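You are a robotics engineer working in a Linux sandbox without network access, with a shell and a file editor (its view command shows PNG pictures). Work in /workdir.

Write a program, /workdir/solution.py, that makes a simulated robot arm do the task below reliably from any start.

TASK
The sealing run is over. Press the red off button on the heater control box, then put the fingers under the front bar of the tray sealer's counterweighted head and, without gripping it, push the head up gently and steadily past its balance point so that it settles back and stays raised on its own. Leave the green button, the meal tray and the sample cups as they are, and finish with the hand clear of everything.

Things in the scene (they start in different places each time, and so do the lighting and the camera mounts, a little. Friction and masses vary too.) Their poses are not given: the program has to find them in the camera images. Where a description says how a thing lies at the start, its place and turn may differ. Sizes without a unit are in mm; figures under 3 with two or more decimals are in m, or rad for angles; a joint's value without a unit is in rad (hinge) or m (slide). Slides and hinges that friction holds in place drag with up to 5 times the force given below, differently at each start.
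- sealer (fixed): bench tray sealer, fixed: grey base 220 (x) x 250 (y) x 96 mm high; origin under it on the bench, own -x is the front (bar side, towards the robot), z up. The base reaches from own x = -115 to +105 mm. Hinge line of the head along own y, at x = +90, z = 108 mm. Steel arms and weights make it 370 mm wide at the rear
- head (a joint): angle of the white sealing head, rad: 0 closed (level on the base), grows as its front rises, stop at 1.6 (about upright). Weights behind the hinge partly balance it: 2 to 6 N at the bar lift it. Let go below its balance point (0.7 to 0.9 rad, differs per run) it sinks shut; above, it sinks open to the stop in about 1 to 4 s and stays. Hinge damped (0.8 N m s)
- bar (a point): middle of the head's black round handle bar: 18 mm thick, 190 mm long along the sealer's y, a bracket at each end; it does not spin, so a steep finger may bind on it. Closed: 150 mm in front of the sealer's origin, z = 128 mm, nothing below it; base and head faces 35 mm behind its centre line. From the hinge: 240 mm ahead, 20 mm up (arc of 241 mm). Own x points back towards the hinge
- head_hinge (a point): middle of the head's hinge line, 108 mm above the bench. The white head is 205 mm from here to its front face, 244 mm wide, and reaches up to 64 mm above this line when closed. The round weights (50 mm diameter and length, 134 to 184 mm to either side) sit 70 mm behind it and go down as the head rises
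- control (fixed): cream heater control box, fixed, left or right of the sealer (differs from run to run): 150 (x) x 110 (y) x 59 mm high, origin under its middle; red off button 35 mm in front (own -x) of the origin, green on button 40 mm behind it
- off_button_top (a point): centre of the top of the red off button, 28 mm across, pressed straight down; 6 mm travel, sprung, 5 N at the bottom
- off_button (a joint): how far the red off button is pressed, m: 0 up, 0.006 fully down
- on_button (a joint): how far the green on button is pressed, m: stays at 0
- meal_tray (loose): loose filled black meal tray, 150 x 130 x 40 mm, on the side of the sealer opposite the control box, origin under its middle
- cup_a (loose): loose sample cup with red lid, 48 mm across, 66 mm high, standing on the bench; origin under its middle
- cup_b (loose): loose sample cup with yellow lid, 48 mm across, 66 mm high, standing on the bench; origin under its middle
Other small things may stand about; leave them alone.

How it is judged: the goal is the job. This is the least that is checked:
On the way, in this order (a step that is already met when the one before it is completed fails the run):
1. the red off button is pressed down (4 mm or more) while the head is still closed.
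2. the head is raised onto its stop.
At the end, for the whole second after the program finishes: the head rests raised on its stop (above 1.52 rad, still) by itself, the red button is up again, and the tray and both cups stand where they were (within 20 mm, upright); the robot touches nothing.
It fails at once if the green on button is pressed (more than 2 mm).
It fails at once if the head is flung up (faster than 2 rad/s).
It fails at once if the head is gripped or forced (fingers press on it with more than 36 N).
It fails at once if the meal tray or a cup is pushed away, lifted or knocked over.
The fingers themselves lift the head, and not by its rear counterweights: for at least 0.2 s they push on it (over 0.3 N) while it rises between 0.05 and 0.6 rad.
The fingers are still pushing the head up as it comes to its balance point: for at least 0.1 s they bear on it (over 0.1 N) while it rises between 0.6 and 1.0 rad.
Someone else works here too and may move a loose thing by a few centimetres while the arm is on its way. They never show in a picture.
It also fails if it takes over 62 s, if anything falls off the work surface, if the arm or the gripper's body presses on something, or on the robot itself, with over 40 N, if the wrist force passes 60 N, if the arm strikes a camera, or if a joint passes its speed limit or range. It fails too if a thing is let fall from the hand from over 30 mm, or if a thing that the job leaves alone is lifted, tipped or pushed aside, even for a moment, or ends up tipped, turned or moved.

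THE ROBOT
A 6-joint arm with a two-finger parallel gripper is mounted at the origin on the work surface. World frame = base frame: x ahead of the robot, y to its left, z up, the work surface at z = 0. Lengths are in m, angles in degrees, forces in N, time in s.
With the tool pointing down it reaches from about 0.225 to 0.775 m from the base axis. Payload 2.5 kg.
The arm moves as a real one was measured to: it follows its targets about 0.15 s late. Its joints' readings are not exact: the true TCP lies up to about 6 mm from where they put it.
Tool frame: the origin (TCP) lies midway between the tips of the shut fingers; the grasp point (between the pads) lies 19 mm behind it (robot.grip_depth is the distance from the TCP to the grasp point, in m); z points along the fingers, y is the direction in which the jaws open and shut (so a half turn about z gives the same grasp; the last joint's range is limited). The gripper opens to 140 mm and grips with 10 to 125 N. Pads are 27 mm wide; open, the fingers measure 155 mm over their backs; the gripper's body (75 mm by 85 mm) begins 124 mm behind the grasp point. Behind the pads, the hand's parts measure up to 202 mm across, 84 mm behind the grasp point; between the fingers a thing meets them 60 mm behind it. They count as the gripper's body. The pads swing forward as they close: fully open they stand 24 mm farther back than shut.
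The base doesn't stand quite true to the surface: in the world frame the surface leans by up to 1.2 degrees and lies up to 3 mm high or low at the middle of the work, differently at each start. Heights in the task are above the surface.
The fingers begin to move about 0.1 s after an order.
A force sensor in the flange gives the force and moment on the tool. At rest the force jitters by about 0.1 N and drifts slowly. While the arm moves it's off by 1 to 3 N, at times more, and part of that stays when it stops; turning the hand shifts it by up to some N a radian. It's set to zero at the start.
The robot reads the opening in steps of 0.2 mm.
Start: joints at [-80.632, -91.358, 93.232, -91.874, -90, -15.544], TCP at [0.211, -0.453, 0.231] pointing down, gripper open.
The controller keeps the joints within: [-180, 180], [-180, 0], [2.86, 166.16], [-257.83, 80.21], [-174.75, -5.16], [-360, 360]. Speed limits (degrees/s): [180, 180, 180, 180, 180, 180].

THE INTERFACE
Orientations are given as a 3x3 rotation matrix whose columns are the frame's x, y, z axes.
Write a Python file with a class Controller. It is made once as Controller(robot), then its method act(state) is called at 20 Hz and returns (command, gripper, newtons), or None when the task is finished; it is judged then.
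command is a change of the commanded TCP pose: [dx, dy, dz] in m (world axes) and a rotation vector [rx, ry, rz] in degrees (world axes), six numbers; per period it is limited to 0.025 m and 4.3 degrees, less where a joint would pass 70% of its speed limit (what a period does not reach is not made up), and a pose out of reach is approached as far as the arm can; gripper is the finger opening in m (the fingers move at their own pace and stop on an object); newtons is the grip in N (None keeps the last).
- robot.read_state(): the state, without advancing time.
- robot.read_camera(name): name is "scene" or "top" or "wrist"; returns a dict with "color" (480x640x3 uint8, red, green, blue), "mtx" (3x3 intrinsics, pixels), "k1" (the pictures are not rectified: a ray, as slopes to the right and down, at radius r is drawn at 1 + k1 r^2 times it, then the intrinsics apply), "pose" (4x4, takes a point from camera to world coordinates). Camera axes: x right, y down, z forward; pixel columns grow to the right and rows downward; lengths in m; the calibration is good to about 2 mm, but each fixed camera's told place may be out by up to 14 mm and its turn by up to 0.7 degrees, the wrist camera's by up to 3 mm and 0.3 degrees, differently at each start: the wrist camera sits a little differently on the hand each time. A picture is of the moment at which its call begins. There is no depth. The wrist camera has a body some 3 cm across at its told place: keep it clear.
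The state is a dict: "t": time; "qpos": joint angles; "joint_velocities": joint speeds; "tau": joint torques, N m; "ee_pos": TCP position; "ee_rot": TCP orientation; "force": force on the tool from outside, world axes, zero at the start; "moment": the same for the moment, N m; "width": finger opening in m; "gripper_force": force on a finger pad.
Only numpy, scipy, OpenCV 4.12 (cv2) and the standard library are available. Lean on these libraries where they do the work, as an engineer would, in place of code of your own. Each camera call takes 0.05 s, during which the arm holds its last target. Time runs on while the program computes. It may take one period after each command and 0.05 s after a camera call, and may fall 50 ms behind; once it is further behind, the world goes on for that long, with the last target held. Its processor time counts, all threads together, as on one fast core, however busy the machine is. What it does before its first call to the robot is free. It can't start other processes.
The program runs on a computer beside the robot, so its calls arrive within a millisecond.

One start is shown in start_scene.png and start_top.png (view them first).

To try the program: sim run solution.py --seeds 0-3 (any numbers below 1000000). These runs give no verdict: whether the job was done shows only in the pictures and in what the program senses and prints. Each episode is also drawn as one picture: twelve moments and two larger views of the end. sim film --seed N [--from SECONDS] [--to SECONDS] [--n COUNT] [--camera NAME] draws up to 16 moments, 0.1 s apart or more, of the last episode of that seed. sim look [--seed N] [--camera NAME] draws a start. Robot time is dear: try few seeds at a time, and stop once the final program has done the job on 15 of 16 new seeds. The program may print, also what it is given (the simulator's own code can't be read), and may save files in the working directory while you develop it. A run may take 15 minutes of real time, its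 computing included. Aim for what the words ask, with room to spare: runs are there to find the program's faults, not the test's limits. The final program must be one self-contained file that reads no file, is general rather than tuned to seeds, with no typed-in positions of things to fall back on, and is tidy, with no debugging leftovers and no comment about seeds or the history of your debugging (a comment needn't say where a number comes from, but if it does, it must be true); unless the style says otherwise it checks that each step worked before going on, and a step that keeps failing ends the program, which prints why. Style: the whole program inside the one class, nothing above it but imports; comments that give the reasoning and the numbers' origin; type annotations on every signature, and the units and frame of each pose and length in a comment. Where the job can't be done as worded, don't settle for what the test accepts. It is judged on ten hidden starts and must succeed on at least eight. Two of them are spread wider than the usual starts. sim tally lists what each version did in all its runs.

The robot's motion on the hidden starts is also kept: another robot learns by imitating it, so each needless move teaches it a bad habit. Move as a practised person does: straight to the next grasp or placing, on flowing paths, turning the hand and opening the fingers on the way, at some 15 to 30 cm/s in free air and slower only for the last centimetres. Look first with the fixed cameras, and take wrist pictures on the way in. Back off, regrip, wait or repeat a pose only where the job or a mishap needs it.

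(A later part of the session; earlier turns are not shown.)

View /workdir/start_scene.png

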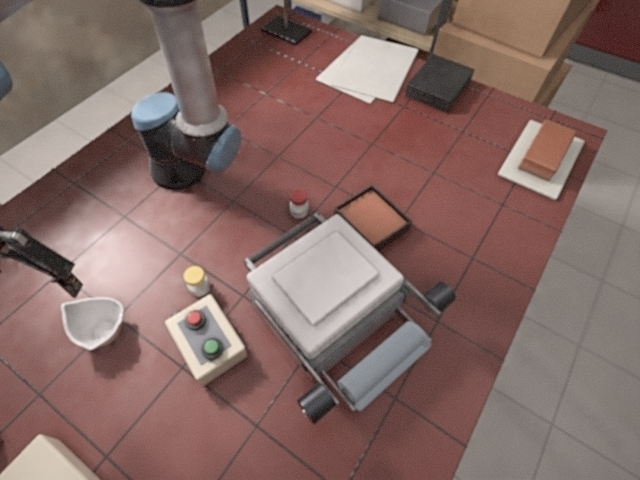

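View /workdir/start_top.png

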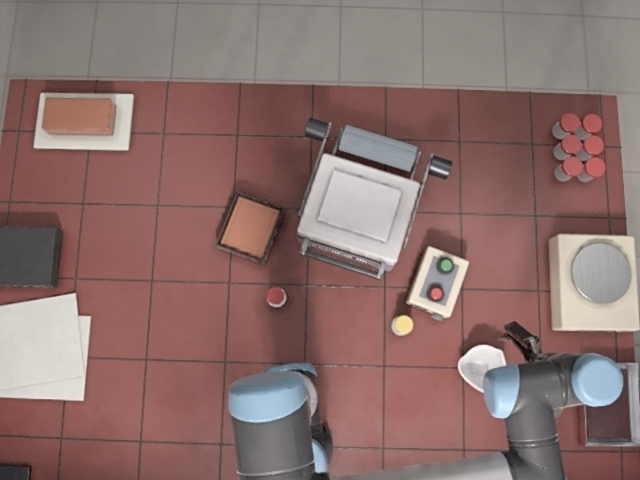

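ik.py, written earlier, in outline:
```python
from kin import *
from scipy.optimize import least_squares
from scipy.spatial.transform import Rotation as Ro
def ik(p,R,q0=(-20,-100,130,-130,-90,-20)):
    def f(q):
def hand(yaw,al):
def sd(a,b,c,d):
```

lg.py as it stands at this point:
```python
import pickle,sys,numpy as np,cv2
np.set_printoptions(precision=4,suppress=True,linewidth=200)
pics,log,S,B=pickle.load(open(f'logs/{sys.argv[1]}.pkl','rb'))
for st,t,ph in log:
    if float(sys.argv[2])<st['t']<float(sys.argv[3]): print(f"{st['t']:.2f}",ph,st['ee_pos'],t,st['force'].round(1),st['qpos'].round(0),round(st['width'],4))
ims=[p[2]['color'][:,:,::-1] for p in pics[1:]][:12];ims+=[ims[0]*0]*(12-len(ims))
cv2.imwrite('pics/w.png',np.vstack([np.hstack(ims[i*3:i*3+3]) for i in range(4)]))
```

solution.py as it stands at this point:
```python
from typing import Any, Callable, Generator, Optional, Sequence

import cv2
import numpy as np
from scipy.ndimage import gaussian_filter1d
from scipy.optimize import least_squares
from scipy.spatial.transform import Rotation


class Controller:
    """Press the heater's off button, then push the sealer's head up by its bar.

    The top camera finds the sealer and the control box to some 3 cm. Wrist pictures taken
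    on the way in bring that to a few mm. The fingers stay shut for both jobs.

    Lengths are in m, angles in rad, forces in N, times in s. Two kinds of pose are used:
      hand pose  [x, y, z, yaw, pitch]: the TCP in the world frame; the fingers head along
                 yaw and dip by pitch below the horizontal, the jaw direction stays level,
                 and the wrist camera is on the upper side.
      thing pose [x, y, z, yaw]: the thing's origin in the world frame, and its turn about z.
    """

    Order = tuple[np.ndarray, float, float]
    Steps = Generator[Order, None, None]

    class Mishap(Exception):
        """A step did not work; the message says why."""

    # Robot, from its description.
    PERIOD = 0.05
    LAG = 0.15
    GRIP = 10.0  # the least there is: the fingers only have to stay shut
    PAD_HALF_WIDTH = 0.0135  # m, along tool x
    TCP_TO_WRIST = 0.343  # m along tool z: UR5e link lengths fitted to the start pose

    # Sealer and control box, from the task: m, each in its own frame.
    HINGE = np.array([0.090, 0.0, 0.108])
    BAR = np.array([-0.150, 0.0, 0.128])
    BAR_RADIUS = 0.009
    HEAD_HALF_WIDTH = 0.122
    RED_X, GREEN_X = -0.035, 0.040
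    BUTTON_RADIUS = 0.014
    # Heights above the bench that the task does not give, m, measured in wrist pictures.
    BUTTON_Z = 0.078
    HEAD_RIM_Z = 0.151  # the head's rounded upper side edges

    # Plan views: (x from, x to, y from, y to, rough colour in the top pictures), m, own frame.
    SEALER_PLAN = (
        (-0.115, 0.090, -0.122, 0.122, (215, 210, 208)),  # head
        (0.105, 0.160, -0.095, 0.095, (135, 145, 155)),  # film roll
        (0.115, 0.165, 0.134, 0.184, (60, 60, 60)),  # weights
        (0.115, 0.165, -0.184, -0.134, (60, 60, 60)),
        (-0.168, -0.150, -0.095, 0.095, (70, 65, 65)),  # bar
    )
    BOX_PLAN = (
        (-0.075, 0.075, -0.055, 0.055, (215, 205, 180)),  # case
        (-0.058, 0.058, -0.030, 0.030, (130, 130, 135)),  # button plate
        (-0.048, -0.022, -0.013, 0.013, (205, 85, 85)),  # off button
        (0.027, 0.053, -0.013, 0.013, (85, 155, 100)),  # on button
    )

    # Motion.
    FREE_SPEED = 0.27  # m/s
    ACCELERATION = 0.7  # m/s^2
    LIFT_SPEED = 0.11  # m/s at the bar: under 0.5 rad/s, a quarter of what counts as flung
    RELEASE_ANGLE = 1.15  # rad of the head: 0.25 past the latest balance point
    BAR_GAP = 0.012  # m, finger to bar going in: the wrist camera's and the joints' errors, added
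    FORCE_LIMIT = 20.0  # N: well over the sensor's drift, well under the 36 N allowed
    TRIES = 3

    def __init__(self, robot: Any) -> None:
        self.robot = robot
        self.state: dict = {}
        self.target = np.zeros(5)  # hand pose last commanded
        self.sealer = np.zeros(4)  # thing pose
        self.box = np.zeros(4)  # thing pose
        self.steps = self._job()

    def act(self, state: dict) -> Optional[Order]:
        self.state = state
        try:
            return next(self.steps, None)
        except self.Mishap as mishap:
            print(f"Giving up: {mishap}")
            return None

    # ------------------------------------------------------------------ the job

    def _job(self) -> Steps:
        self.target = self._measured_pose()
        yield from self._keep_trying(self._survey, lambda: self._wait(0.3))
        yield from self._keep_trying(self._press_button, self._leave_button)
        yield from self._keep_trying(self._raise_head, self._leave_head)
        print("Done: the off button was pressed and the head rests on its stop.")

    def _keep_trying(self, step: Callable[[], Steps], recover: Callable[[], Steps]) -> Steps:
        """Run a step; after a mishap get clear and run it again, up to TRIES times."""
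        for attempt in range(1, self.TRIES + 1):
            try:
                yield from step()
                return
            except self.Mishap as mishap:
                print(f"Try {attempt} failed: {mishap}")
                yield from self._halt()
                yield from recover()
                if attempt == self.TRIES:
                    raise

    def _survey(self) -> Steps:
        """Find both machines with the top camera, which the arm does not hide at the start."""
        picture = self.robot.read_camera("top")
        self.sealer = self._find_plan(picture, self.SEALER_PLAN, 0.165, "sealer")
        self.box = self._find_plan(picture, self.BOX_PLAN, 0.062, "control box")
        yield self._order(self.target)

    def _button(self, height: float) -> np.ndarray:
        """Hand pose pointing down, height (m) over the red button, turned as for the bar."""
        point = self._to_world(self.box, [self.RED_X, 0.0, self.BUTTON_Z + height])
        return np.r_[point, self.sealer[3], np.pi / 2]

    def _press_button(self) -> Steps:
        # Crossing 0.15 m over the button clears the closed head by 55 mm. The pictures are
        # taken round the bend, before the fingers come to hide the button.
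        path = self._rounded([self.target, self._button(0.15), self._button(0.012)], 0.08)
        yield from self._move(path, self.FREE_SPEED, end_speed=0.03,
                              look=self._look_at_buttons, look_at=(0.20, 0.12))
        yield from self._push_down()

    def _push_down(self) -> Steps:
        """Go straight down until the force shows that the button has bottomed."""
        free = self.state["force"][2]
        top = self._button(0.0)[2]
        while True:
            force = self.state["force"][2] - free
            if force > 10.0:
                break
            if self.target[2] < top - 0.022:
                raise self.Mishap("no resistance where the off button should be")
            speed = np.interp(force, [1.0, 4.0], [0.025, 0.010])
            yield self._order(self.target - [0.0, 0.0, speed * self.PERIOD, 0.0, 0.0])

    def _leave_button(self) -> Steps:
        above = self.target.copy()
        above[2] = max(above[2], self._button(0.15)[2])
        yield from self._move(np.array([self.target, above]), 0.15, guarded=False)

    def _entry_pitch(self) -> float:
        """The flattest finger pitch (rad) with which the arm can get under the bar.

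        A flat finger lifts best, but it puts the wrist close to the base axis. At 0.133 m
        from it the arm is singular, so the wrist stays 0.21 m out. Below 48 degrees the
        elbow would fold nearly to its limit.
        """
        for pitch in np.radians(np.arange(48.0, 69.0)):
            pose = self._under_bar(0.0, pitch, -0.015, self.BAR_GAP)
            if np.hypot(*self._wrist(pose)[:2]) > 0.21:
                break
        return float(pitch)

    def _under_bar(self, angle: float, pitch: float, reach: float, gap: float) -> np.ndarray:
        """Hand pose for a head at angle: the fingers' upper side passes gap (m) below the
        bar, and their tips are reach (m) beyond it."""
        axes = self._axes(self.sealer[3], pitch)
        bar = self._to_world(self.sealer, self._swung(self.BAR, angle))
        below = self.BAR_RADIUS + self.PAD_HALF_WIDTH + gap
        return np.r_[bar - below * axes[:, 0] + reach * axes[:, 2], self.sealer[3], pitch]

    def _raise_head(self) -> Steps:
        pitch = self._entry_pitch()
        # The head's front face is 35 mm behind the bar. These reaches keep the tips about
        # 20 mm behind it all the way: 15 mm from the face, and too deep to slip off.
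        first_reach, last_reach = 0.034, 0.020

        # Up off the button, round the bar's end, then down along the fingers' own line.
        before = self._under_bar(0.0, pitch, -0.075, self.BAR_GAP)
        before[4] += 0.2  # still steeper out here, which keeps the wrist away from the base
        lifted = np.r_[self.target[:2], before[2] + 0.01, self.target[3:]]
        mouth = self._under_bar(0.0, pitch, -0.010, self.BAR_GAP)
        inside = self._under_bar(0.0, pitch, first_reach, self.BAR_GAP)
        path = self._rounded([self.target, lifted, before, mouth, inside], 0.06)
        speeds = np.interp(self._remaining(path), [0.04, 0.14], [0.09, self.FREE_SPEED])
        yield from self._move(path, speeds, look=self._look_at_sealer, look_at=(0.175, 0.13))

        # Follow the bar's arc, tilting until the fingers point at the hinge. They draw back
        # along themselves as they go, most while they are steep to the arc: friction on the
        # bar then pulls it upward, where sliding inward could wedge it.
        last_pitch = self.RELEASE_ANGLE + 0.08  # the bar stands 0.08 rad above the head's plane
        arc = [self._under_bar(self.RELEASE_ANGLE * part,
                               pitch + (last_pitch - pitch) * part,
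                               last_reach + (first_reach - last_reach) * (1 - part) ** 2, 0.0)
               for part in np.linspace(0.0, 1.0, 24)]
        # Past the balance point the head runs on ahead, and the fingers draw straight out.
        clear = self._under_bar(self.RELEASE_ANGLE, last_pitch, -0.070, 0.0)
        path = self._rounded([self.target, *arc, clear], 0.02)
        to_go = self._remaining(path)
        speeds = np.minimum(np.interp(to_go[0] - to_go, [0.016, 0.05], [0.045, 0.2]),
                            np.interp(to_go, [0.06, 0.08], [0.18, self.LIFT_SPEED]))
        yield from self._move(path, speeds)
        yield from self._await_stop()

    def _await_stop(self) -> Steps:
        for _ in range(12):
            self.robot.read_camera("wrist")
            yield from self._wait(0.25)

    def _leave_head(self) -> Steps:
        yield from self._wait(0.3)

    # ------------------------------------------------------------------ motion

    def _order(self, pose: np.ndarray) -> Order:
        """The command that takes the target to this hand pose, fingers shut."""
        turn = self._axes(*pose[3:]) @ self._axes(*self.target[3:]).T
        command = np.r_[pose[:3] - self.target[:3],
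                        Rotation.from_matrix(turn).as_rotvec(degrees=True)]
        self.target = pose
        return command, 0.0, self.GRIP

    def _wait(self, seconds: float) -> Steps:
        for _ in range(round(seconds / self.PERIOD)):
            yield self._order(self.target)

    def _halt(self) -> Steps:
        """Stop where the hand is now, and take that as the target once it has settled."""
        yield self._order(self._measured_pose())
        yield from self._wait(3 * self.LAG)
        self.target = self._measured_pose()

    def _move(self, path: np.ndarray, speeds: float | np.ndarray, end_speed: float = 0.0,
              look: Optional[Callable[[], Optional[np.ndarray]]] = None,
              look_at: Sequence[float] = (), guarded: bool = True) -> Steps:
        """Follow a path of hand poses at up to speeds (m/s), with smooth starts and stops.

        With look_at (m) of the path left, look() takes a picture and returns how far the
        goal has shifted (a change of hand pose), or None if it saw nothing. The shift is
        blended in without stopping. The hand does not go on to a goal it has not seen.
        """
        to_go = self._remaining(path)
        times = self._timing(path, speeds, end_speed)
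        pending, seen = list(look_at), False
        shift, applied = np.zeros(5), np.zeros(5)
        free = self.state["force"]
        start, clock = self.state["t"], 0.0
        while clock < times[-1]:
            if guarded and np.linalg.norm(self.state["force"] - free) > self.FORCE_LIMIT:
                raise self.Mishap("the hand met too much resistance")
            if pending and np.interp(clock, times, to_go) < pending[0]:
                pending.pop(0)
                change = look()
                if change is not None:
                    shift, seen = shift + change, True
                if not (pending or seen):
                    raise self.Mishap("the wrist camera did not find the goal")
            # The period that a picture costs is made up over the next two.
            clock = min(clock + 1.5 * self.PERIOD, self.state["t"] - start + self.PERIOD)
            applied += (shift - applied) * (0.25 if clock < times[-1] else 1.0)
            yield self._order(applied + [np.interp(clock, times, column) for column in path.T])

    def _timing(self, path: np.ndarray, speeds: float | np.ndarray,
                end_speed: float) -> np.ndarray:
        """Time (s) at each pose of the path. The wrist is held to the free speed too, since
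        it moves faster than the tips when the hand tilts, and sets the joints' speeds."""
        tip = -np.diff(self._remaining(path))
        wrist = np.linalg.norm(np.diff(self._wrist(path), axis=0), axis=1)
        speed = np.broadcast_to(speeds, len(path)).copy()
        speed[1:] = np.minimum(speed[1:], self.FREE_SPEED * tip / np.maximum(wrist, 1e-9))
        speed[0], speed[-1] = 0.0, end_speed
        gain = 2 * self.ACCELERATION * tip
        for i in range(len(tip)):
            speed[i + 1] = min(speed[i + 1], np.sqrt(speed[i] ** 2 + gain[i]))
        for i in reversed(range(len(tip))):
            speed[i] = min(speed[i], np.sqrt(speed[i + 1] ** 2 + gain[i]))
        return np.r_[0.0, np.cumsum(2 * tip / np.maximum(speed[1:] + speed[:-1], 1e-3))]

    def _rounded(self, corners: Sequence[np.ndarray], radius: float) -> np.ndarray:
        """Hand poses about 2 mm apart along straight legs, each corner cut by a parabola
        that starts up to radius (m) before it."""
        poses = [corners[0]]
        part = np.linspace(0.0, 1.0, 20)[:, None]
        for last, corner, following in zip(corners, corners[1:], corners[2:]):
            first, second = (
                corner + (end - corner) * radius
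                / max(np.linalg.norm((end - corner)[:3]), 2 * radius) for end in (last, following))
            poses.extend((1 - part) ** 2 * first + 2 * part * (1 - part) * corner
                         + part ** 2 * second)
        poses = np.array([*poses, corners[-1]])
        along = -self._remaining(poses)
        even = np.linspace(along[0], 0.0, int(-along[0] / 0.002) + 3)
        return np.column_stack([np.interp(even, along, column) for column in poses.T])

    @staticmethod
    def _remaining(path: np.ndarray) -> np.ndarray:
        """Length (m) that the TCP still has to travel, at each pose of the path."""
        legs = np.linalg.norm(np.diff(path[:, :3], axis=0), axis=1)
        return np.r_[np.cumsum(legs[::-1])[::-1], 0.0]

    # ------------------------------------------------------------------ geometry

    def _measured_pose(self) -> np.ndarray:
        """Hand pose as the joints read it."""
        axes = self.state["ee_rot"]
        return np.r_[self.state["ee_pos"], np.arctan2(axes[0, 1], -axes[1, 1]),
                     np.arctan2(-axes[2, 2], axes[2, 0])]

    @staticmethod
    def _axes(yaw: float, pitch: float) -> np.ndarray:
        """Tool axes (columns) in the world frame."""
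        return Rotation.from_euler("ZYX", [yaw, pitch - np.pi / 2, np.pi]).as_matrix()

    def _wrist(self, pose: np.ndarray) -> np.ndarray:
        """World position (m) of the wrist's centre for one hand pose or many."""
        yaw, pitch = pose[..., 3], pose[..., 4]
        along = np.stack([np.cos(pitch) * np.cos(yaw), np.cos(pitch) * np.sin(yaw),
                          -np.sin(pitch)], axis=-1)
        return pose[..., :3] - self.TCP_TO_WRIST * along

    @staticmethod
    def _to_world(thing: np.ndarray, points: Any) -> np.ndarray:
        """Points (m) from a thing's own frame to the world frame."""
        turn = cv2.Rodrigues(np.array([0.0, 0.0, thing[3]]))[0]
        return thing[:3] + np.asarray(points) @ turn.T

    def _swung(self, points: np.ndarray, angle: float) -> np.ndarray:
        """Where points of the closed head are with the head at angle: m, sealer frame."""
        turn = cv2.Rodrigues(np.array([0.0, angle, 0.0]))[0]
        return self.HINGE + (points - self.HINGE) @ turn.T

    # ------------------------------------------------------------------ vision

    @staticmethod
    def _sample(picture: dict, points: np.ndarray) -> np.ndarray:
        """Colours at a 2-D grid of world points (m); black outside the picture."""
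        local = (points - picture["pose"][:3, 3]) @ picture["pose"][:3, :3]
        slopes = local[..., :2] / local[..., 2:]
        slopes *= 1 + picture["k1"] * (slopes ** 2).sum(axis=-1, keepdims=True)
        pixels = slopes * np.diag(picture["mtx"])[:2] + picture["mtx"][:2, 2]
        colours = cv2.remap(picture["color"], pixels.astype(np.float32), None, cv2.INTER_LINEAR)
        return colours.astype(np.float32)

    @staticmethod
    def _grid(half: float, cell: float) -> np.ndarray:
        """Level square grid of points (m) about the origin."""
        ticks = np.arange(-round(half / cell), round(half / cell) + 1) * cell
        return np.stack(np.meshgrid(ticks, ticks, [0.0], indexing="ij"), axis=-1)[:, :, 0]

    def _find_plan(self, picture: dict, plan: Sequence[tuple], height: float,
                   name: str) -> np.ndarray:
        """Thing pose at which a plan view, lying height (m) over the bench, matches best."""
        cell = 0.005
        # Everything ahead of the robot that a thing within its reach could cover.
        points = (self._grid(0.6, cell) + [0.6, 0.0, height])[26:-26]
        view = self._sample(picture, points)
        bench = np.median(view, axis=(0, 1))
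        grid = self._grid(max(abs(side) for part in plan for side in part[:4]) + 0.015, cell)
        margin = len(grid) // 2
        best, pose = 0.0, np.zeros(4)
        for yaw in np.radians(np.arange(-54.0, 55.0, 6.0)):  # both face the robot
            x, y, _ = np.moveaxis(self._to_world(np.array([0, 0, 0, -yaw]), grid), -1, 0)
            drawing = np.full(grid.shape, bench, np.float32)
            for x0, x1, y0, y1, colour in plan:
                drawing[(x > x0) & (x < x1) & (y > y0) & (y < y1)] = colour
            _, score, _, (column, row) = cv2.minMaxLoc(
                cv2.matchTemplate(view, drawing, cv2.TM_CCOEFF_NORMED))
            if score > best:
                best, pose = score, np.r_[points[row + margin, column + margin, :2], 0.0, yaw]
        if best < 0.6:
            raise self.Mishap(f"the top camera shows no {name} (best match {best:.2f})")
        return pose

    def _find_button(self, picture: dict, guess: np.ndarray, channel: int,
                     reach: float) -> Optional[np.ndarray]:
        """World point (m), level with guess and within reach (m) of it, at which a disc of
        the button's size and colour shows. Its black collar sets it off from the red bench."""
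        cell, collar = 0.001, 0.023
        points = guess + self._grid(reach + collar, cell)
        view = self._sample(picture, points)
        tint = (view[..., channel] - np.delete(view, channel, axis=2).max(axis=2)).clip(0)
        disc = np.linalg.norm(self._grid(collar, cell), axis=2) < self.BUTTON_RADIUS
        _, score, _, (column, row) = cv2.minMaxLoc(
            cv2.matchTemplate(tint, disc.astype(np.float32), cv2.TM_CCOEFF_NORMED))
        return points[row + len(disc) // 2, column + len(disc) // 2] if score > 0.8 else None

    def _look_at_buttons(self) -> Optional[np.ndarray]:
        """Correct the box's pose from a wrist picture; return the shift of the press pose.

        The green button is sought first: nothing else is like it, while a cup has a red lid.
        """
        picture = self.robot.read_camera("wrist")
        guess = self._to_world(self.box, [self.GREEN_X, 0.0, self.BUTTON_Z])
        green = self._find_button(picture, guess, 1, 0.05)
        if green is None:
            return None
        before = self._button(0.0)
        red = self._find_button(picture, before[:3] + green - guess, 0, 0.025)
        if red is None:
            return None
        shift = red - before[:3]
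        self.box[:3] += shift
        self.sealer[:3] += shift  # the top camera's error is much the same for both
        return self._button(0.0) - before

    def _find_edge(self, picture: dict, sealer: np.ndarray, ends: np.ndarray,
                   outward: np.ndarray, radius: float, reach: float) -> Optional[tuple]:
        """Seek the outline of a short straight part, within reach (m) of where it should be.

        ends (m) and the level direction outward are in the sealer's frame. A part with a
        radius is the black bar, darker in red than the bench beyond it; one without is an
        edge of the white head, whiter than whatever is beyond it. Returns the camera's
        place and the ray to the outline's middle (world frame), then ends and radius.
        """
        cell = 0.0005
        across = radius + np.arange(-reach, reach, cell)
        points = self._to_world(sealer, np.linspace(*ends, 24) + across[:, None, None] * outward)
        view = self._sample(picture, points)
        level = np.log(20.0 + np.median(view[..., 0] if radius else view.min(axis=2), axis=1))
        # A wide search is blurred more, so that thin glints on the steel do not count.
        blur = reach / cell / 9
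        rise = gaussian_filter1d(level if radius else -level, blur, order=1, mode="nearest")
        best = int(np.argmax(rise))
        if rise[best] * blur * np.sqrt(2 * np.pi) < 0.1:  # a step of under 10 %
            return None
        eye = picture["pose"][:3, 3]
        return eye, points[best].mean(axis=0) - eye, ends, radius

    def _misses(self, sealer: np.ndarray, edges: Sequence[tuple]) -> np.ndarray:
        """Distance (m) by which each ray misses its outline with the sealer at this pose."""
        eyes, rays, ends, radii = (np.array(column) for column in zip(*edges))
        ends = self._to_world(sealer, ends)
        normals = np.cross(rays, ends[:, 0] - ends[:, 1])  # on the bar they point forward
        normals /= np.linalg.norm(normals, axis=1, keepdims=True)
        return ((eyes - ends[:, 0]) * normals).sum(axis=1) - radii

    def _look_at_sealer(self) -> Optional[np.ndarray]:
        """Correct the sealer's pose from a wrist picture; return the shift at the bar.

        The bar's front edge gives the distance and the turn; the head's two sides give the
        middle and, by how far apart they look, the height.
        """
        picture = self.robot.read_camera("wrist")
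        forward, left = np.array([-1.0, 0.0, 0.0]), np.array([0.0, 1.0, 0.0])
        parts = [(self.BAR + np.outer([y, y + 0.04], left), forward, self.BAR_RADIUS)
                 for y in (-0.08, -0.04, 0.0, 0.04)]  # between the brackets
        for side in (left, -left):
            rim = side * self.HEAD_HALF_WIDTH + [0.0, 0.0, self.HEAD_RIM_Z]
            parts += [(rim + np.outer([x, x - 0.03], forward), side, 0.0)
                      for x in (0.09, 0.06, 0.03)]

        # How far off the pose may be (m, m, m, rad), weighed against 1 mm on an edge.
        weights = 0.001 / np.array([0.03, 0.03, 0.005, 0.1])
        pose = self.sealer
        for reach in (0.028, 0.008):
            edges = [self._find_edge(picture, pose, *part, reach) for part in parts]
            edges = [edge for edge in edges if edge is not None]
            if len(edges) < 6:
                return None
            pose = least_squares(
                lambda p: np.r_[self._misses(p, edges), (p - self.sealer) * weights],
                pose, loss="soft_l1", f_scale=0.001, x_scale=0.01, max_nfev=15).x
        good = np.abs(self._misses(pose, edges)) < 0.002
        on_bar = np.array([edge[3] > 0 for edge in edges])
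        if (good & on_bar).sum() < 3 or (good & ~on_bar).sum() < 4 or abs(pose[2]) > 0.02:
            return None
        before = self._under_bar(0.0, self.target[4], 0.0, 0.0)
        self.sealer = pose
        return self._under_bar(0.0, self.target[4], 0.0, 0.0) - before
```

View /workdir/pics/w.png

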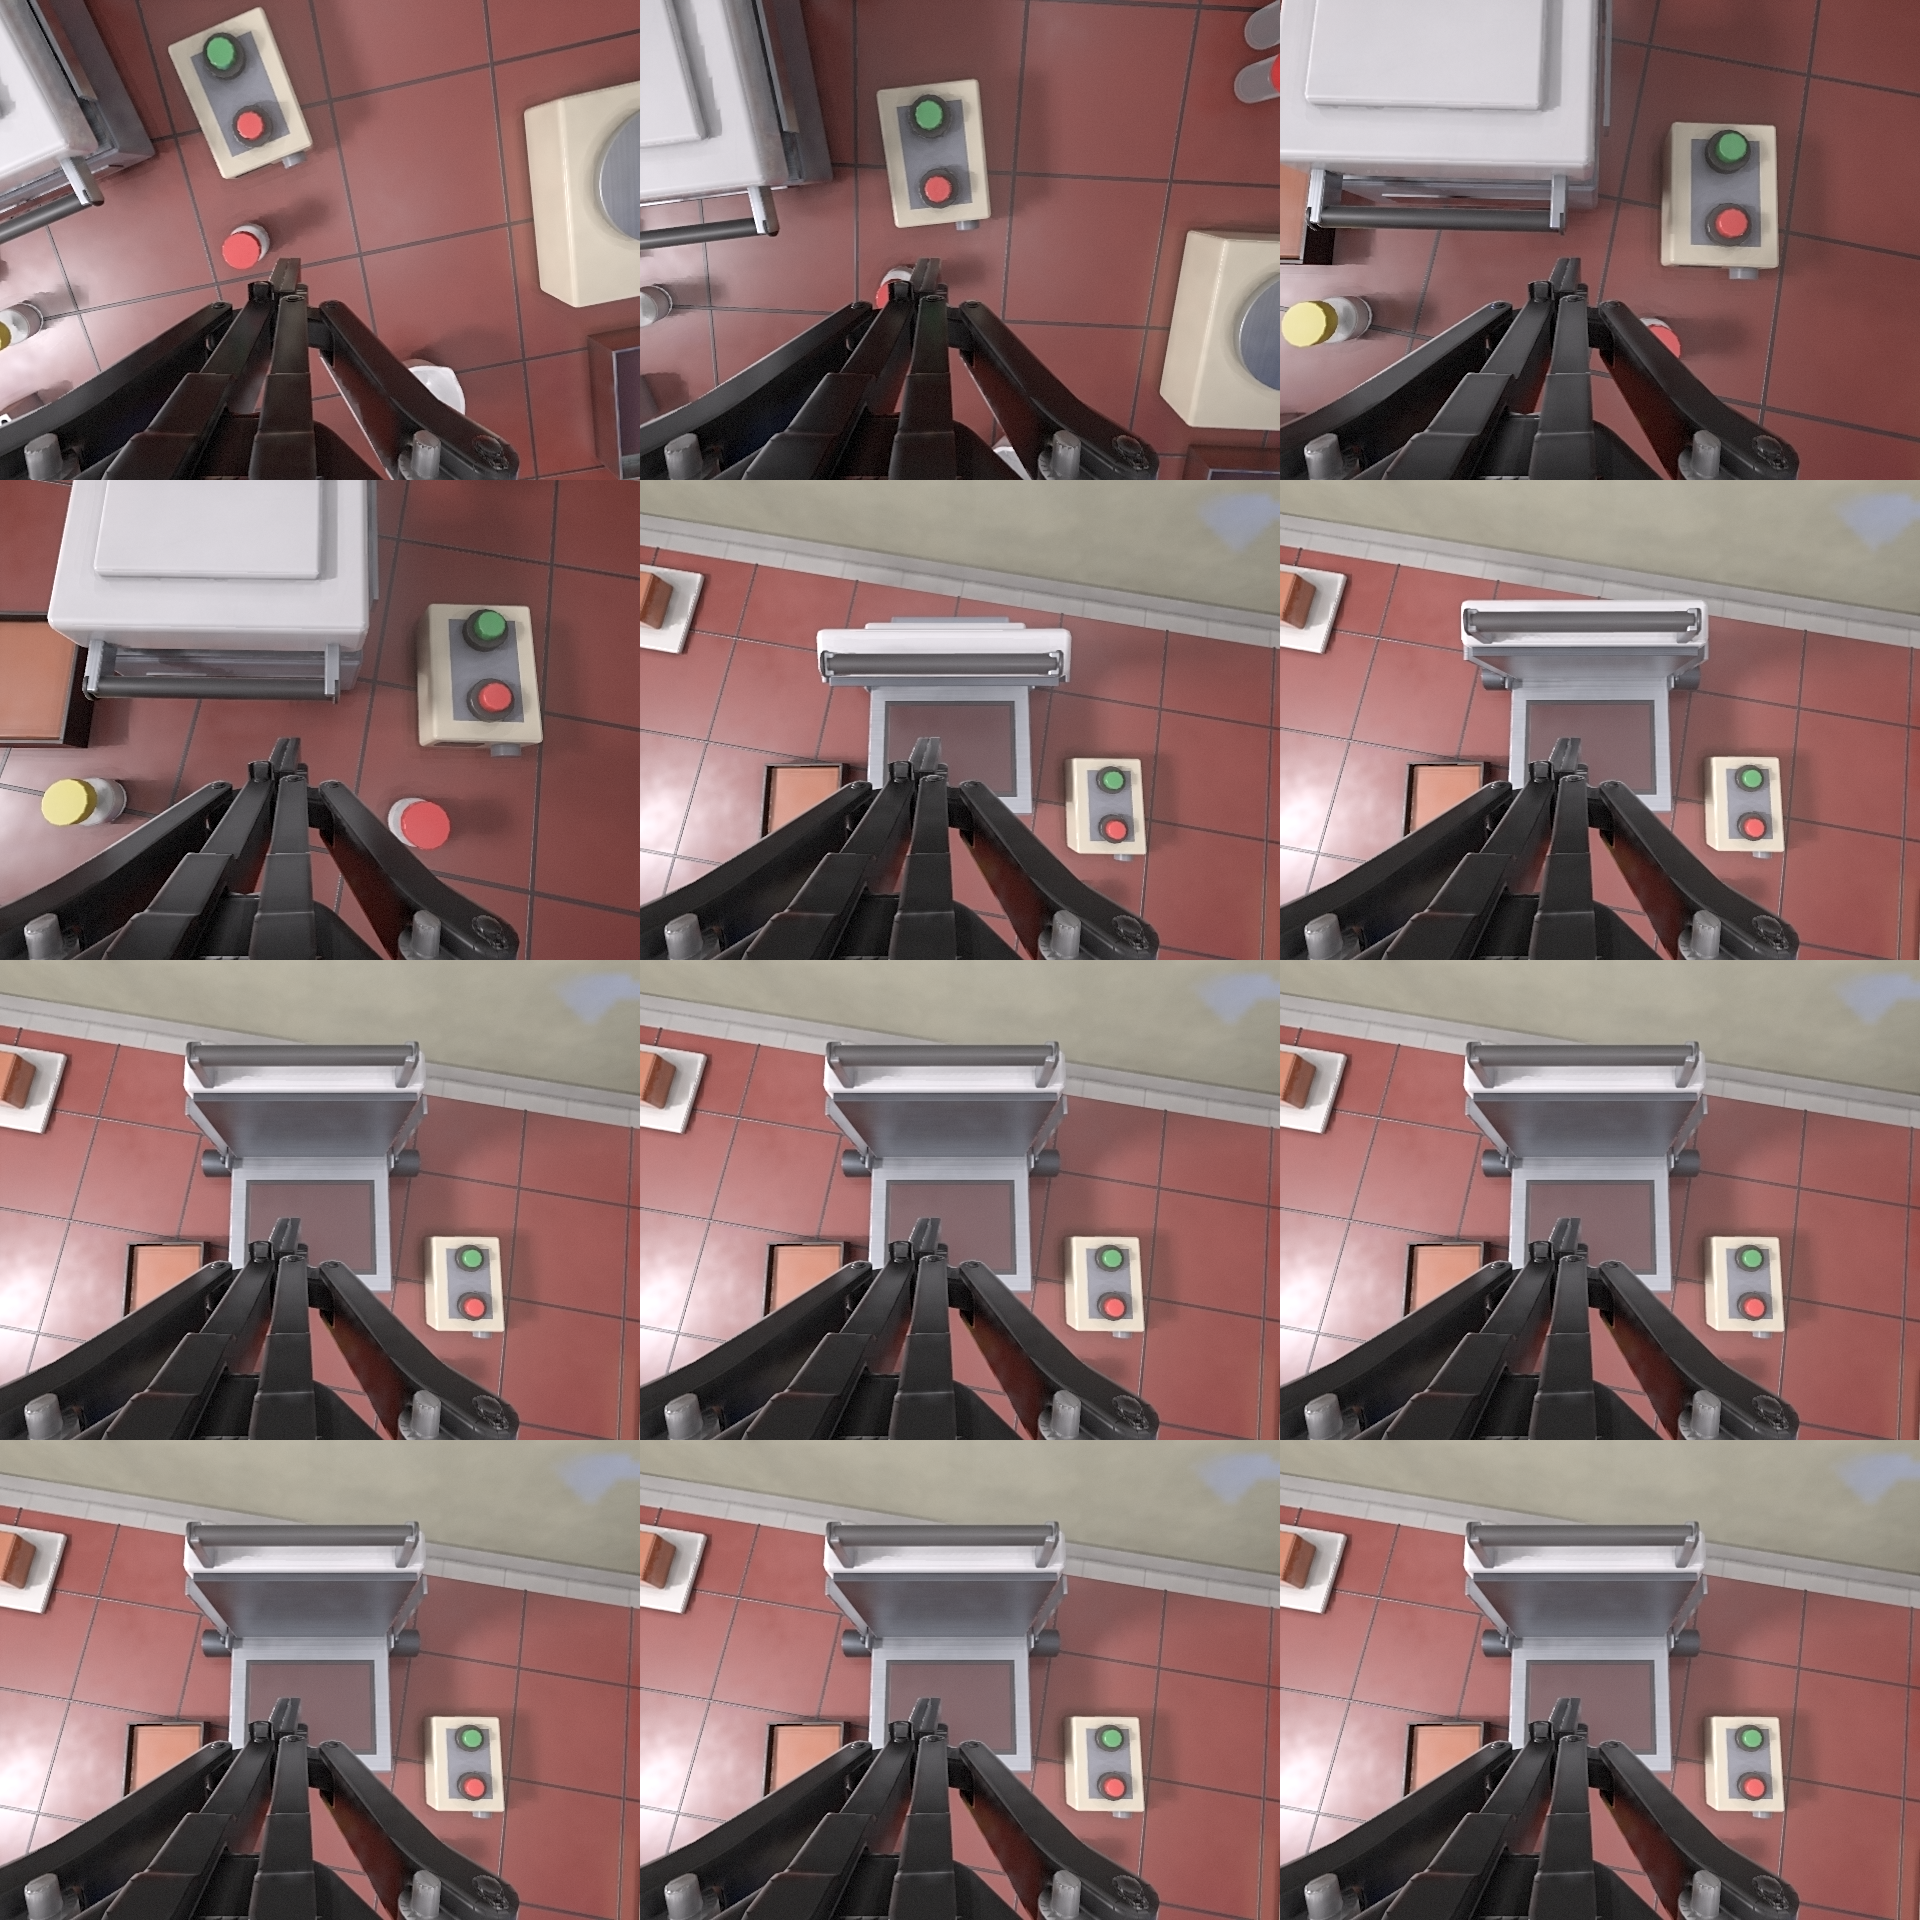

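```bash
cd /workdir; python3 - <<'E'
s=open('solution.py').read()
def rep(a,b):
    global s
    assert s.count(a)==1,a
    s=s.replace(a,b)
def block(a,b,new):
    global s
    i=s.index(a);j=s.index(b,i);s=s[:i]+new+s[j:]
block("    def _push_down","    def _leave_button",'''    def _push_down(self) -> Steps:
        """Go straight down until the button bottoms, and check that its spring was felt."""
        lowest = self._button(-0.022)[2]  # its travel, and the bench's and the arm's errors
        heights, forces = [], []
        while True:
            heights.append(self.state["ee_pos"][2])
            forces.append(self.state["force"][2])
            # Most of the readings so far are from free air, so their median is the zero.
            load = forces[-1] - np.median(forces[:10])
            if load > 9.0:  # the spring gives 5 N at most, so this is the hard stop
                break
            if self.target[2] < lowest:
                raise self.Mishap("no resistance where the off button should be")
            speed = np.interp(load, [1.0, 3.5], [0.022, 0.010])
            yield self._order(self.target - [0.0, 0.0, speed * self.PERIOD, 0.0, 0.0])
        # The arm trails its target; taking that lead back keeps it from pressing on.
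        yield self._order(np.r_[self.target[:2], heights[-1] + 0.001, self.target[3:]])

        # Over its last 3 mm the spring pushes with 2.5 to 5 N. The collar or the case would
        # give no force at all until the stop.
        above, forces = np.array(heights) - heights[-1], np.array(forces)
        sprung = forces[(above > 0.0008) & (above < 0.0035)]
        free = forces[above > min(0.0065, 0.9 * above[0])]
        if not (len(sprung) and len(free)) or np.median(sprung) - np.median(free) < 1.5:
            raise self.Mishap("the fingers met something hard, not the sprung off button")

''')
rep("            # Most of the readings so far are from free air, so their median is the zero.\n","            # The first half second is in free air and gives the sensor's zero.\n")
block("    def _await_stop","    # ------------------------------------------------------------------ motion",'''    def _await_stop(self) -> Steps:
        """Watch until two pictures in a row show the head at the same angle, on its stop."""
        deadline = self.state["t"] + 5.0  # it needs 4 s at most from its balance point
        last = None
        while self.state["t"] < deadline:
            angle = self._open_angle(self.robot.read_camera("wrist"))
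            if angle is not None and last is not None and angle > 1.5 and abs(angle - last) < 0.015:
                return
            last = angle
            yield from self._wait(0.15)
        raise self.Mishap("the head did not come to rest on its stop")

    def _leave_head(self) -> Steps:
        """Draw the fingers out of the head's sweep, and let it settle while the hand waits
        where the wrist camera looks straight down on the bar."""
        hinge = self._to_world(self.sealer, self.HINGE)
        out = self.target.copy()
        while np.linalg.norm(out[:3] - hinge) < 0.30:  # the bar sweeps 0.25 m round the hinge
            out[:3] -= 0.01 * self._axes(*out[3:])[:, 2]
        ready = np.r_[self._to_world(self.sealer, self.BAR + [-0.05, 0.0, 0.15]),
                      self.sealer[3], np.pi / 2]
        yield from self._move(self._rounded([self.target, out, ready], 0.02), 0.15, guarded=False)
        yield from self._wait(2.0)

''')
rep('''        lifted = np.r_[self.target[:2], before[2] + 0.01, self.target[3:]]
''','''        lifted = self.target.copy()
        lifted[2] = max(lifted[2], before[2] + 0.01)
''')
rep("        yield from self._move(path, speeds, look=self._look_at_sealer, look_at=(0.175, 0.13))",
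"""        # The pictures are taken from between the head's sides, while the view is still steep
        # enough to show the bench, not the base, beyond the bar's front edge.
        yield from self._move(path, speeds, look=self._look_at_sealer, look_at=(0.165, 0.125))""")
rep("self._move(np.array([self.target, above]), 0.15","self._move(self._rounded([self.target, above], 0.0), 0.15")
block("    def _order","    def _wait",'''    def _order(self, pose: np.ndarray) -> Order:
        """The command that takes the target towards this hand pose, fingers shut.

        The step is kept inside the robot's 25 mm and 4.3 degrees: what the robot cut off
        itself would be lost, and the target here would no longer be the robot's.
        """
        step = pose - self.target
        step /= max(1.0, np.linalg.norm(step[:3]) / 0.024, np.degrees(np.hypot(*step[3:])) / 4.2)
        last, self.target = self.target, self.target + step
        turn = Rotation.from_matrix(self._axes(*self.target[3:]) @ self._axes(*last[3:]).T)
        return np.r_[step[:3], turn.as_rotvec(degrees=True)], 0.0, self.GRIP

''')
rep('''        free = self.state["force"]
        start,''','''        start,''')
rep('''self.state["force"] - free) > self.FORCE_LIMIT''','''self.state["force"] - self.zero) > self.FORCE_LIMIT''')
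rep('''for column in path.T])

''','''for column in path.T])
        self.zero = self.state["force"]  # every move ends in free air, and the sensor drifts

''')
rep('''        self.sealer = np.zeros(4)  # thing''','''        self.zero = np.zeros(3)  # N, world axes: the force reading with nothing touched
        self.sealer = np.zeros(4)  # thing''')
rep('''        speed[1:] = np.minimum(speed[1:], self.FREE_SPEED * tip / np.maximum(wrist, 1e-9))
''','''        turn = np.linalg.norm(np.diff(path[:, 3:], axis=0), axis=1)
        least = np.maximum(wrist / self.FREE_SPEED, turn / self.TURN_SPEED)
        speed[1:] = np.minimum(speed[1:], tip / np.maximum(least, 1e-9))
''')
rep("    ACCELERATION =","    TURN_SPEED = 1.2  # rad/s: 80 % of what a command may turn\n    ACCELERATION =")
rep("    HEAD_HALF_WIDTH =","    HEAD_FRONT = -0.115\n    HEAD_HALF_WIDTH =")
rep("upper side edges\n","upper side edges\n    HEAD_CHIN_Z = 0.110  # where its white front face ends below\n")
rep("self._button(0.012)]","self._button(0.014)]")
s+='''
    def _open_angle(self, picture: dict) -> Optional[float]:
        """The head's angle (rad) in a wrist picture, or None if it is not nearly open.

        A raised head shows a white strip of its front face between two dark ones: the bar
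        and the steel plate on its underside. Each angle is scored by that contrast.
        """
        rows = [[self.HEAD_FRONT, 0.0, self.HEAD_CHIN_Z + rise]
                for rise in (0.002, 0.005, 0.008, -0.002, -0.005)] + [self.BAR]
        angles = np.arange(1.35, 1.75, 0.005)
        middles = np.concatenate([self._swung(np.array(rows), angle) for angle in angles])
        points = middles[:, None] + np.outer(np.linspace(-0.07, 0.07, 15), [0.0, 1.0, 0.0])
        view = self._sample(picture, self._to_world(self.sealer, points))
        white = np.median(view.min(axis=2), axis=1).reshape(len(angles), -1)
        face, plate, bar = white[:, :3].mean(axis=1), white[:, 3:5].mean(axis=1), white[:, 5]
        best = int(np.argmax(2 * face - plate - bar))
        return float(angles[best]) if face[best] > 1.3 * max(plate[best], bar[best]) else None
'''
open('solution.py','w').write(s)
E
cat > ang.py <<'E'
import pickle,sys,numpy as np,solution
np.set_printoptions(precision=0,suppress=True,linewidth=200)
pics,log,S,B=pickle.load(open(f'logs/{sys.argv[1]}.pkl','rb'));c=solution.Controller(None);c.sealer=S
print([c._open_angle(p[2]) for p in pics[1:]])
z=np.arange(.09,.14,.002);P=c._swung(np.c_[z*0-.115,z*0,z],1.6)
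print(np.c_[z*1e3,c._sample(pics[-1][2],c._to_world(S,P[:,None]))[:,0].min(1)].T)
E
python3 ang.py 0
cat > feas.py <<'E'
# Offline check of the planned motion against the UR5e's kinematics, over a wide spread of layouts.
from ik import *
import solution,itertools
np.set_printoptions(precision=2,suppress=True,linewidth=200)
class C(solution.Controller):
    def _look_at_buttons(s): s.dt=.1;return np.zeros(5)
    _look_at_sealer=_look_at_buttons
    def _survey(s): yield s._order(s.target)
    def _push_down(s):
        for _ in range(20): yield s._order(s.target-[0,0,.001,0,0])
    def _await_stop(s): yield s._order(s.target)
def step(q,p,R):
    for _ in range(4):
        F=fk(q);T=F[-1]@M;O=[np.eye(4)]+F[:5]
        J=np.array([np.r_[np.cross(o[:3,2],T[:3,3]-o[:3,3]),o[:3,2]] for o in O]).T
        e=np.r_[p-T[:3,3],Ro.from_matrix(R@T[:3,:3].T).as_rotvec()];q=q+np.degrees(np.linalg.solve(J,e))
    return q,np.abs(e).max()
import io,contextlib
for x,(y,yaw),side in itertools.product((.53,.6,.74),((0,0),(.13,.6),(.13,-.6),(-.13,.6),(-.13,-.6)),(1,-1)):
    c=C(None);c.sealer=np.array([x,y,0,yaw]);c.box=np.r_[c._to_world(c.sealer,[-.1,.245*side,0]),yaw]
    q=np.array([-80.632,-91.358,93.232,-91.874,-90,-15.544]);T=fk(q)[-1]@M;t=0;Q=[q];err=0;cl=1
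    st=dict(t=0,ee_pos=T[:3,3],ee_rot=T[:3,:3],force=np.zeros(3))
    while True:
        c.dt=.05;st['t']=t
        with contextlib.redirect_stdout(io.StringIO()): o=c.act(st)
        if o is None:break
        t+=c.dt;q,e=step(q,c.target[:3],c._axes(*c.target[3:]));Q.append(q);err=max(err,e)
        if len(Q)%4==0: cl=min(cl,*clear(q).values())
    Q=np.array(Q);print(x,y,yaw,side,'pitch',round(np.degrees(c._entry_pitch())),f't {t:.1f} err {err:.0e} clear {cl:.3f} v',(np.abs(np.diff(Q,axis=0)).max(0)*20/180),Q.min(0)[1:5].round(),Q.max(0)[1:5].round())
E
python3 feas.py
```

```text
[None, None, None, None, None, 1.4599999999999977, 1.6199999999999943, 1.6199999999999943, 1.6199999999999943, 1.6199999999999943, 1.6199999999999943, 1.6199999999999943, 1.6199999999999943, 1.6199999999999943, 1.6199999999999943, 1.6199999999999943]
[[ 90.  92.  94.  96.  98. 100. 102. 104. 106. 108. 110. 112. 114. 116. 118. 120. 122. 124. 126. 128. 130. 132. 134. 136. 138. 140.]
 [ 84.  84.  83.  85.  87.  87.  88.  87. 114. 107. 103.  88. 175. 214. 238. 228. 233. 231. 218. 219. 219. 208. 202. 199. 204. 181.]]
0.53 0 0 1 pitch 68 t 10.8 err 2e-11 clear 0.076 v [0.51 0.28 0.36 0.34 0.2  0.5 ] [-136.   89. -126.  -90.] [-91. 148. -85. -77.]
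0.53 0 0 -1 pitch 68 t 9.1 err 8e-13 clear 0.076 v [0.25 0.28 0.36 0.34 0.16 0.21] [-136.   89. -126.  -90.] [-91. 148. -92. -77.]
0.53 0.13 0.6 1 pitch 48 t 11.0 err 1e-10 clear 0.076 v [0.62 0.23 0.29 0.35 0.26 0.66] [-139.   84. -114.  -90.] [-91. 153. -78. -48.]
0.53 0.13 0.6 -1 pitch 48 t 10.1 err 1e-10 clear 0.076 v [0.41 0.42 0.26 0.41 0.26 0.47] [-138.   84. -114.  -90.] [-76. 153. -86. -48.]
0.53 0.13 -0.6 1 pitch 48 t 11.8 err 2e-13 clear 0.052 v [0.24 0.27 0.33 0.31 0.3  0.19] [-111.   66. -149. -130.] [-61. 134. -88. -90.]
0.53 0.13 -0.6 -1 pitch 48 t 10.1 err 5e-12 clear 0.052 v [0.45 0.28 0.33 0.33 0.31 0.35] [-127.   79. -149. -130.] [-89. 138. -81. -90.]
0.53 -0.13 0.6 1 pitch 48 t 10.0 err 3e-12 clear 0.076 v [0.43 0.26 0.33 0.33 0.23 0.32] [-127.   76. -106.  -90.] [-91. 138. -75. -51.]
0.53 -0.13 0.6 -1 pitch 48 t 9.8 err 5e-12 clear 0.076 v [0.26 0.21 0.27 0.31 0.21 0.35] [-103.   66. -108.  -90.] [-61. 129. -75. -51.]
0.53 -0.13 -0.6 1 pitch 48 t 10.9 err 5e-12 clear 0.049 v [0.22 0.37 0.38 0.46 0.07 0.18] [-132.   86. -177. -105.] [-76. 158. -90. -90.]
0.53 -0.13 -0.6 -1 pitch 48 t 9.1 err 3e-10 clear 0.049 v [0.56 0.2  0.32 0.65 0.32 0.49] [-138.   86. -177. -105.] [-91. 158. -90. -86.]
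0.6 0 0 1 pitch 54 t 11.0 err 5e-11 clear 0.076 v [0.49 0.33 0.35 0.33 0.3  0.44] [-134.   81. -157.  -91.] [-83. 154. -87. -70.]
0.6 0 0 -1 pitch 54 t 9.4 err 4e-13 clear 0.075 v [0.26 0.32 0.37 0.41 0.15 0.18] [-134.   81. -157.  -90.] [-83. 154. -92. -70.]
0.6 0.13 0.6 1 pitch 48 t 11.0 err 4e-12 clear 0.076 v [0.46 0.22 0.28 0.35 0.31 0.46] [-124.   76. -141.  -90.] [-90. 148. -83. -49.]
0.6 0.13 0.6 -1 pitch 48 t 10.3 err 2e-12 clear 0.076 v [0.24 0.35 0.33 0.31 0.3  0.24] [-122.   75. -141.  -90.] [-67. 148. -88. -49.]
0.6 0.13 -0.6 1 pitch 48 t 11.9 err 8e-13 clear 0.054 v [0.23 0.29 0.41 0.36 0.28 0.18] [-108.   52. -155. -129.] [-53. 128. -85. -90.]
0.6 0.13 -0.6 -1 pitch 48 t 10.1 err 2e-12 clear 0.054 v [0.4  0.24 0.3  0.35 0.3  0.3 ] [-116.   70. -155. -129.] [-82. 131. -86. -90.]
0.6 -0.13 0.6 1 pitch 48 t 10.1 err 6e-13 clear 0.076 v [0.39 0.22 0.3  0.35 0.26 0.25] [-116.   68. -116.  -90.] [-86. 131. -78. -49.]
0.6 -0.13 0.6 -1 pitch 48 t 9.9 err 2e-12 clear 0.076 v [0.22 0.24 0.31 0.32 0.25 0.34] [ -95.   52. -116.  -90.] [-53. 125. -78. -49.]
0.6 -0.13 -0.6 1 pitch 48 t 11.1 err 2e-12 clear 0.072 v [0.2  0.3  0.38 0.57 0.08 0.14] [-116.   75. -182. -107.] [-67. 149. -91. -90.]
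0.6 -0.13 -0.6 -1 pitch 48 t 9.2 err 1e-11 clear 0.072 v [0.41 0.2  0.29 0.64 0.26 0.36] [-121.   77. -182. -107.] [-90. 149. -91. -88.]
0.74 0 0 1 pitch 48 t 11.3 err 3e-12 clear 0.076 v [0.29 0.23 0.34 0.57 0.21 0.24] [-106.   59. -184.  -91.] [-66. 142. -90. -75.]
0.74 0 0 -1 pitch 48 t 10.0 err 4e-12 clear 0.076 v [0.19 0.21 0.34 0.63 0.07 0.14] [-106.   59. -184.  -90.] [-66. 142. -90. -75.]
0.74 0.13 0.6 1 pitch 48 t 11.2 err 7e-13 clear 0.076 v [0.31 0.22 0.26 0.34 0.31 0.27] [-111.   52. -159.  -90.] [-70. 130. -86. -52.]
0.74 0.13 0.6 -1 pitch 48 t 10.7 err 4e-12 clear 0.076 v [0.18 0.29 0.41 0.39 0.28 0.21] [ -96.   42. -159.  -90.] [-48. 130. -81. -52.]
0.74 0.13 -0.6 1 pitch 48 t 12.1 err 9e-01 clear 0.057 v [ 0.21 30.4  63.24 32.84  0.26  0.16] [-102. -749.  -92. -126.] [353. 103. 307. -90.]
0.74 0.13 -0.6 -1 pitch 48 t 10.3 err 3e-13 clear 0.057 v [0.29 0.2  0.27 0.36 0.29 0.22] [-103.   44. -157. -126.] [-65. 113. -83. -90.]
0.74 -0.13 0.6 1 pitch 48 t 10.3 err 2e-13 clear 0.076 v [0.28 0.16 0.27 0.34 0.29 0.21] [-103.   41. -130.  -90.] [-65. 113. -75. -48.]
0.74 -0.13 0.6 -1 pitch 48 t 10.4 err 1e-01 clear 0.076 v [ 0.17 37.49 75.3  37.81  0.29  0.29] [-385.  -18. -429.  -90.] [-21. 724. -51. -48.]
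0.74 -0.13 -0.6 1 pitch 48 t 11.4 err 4e-12 clear 0.071 v [0.19 0.3  0.45 0.62 0.11 0.13] [ -97.   42. -180. -109.] [-48. 130. -81. -90.]
0.74 -0.13 -0.6 -1 pitch 48 t 9.6 err 2e-12 clear 0.071 v [0.28 0.17 0.26 0.58 0.21 0.23] [ -97.   53. -180. -109.] [-70. 130. -91. -90.]
```

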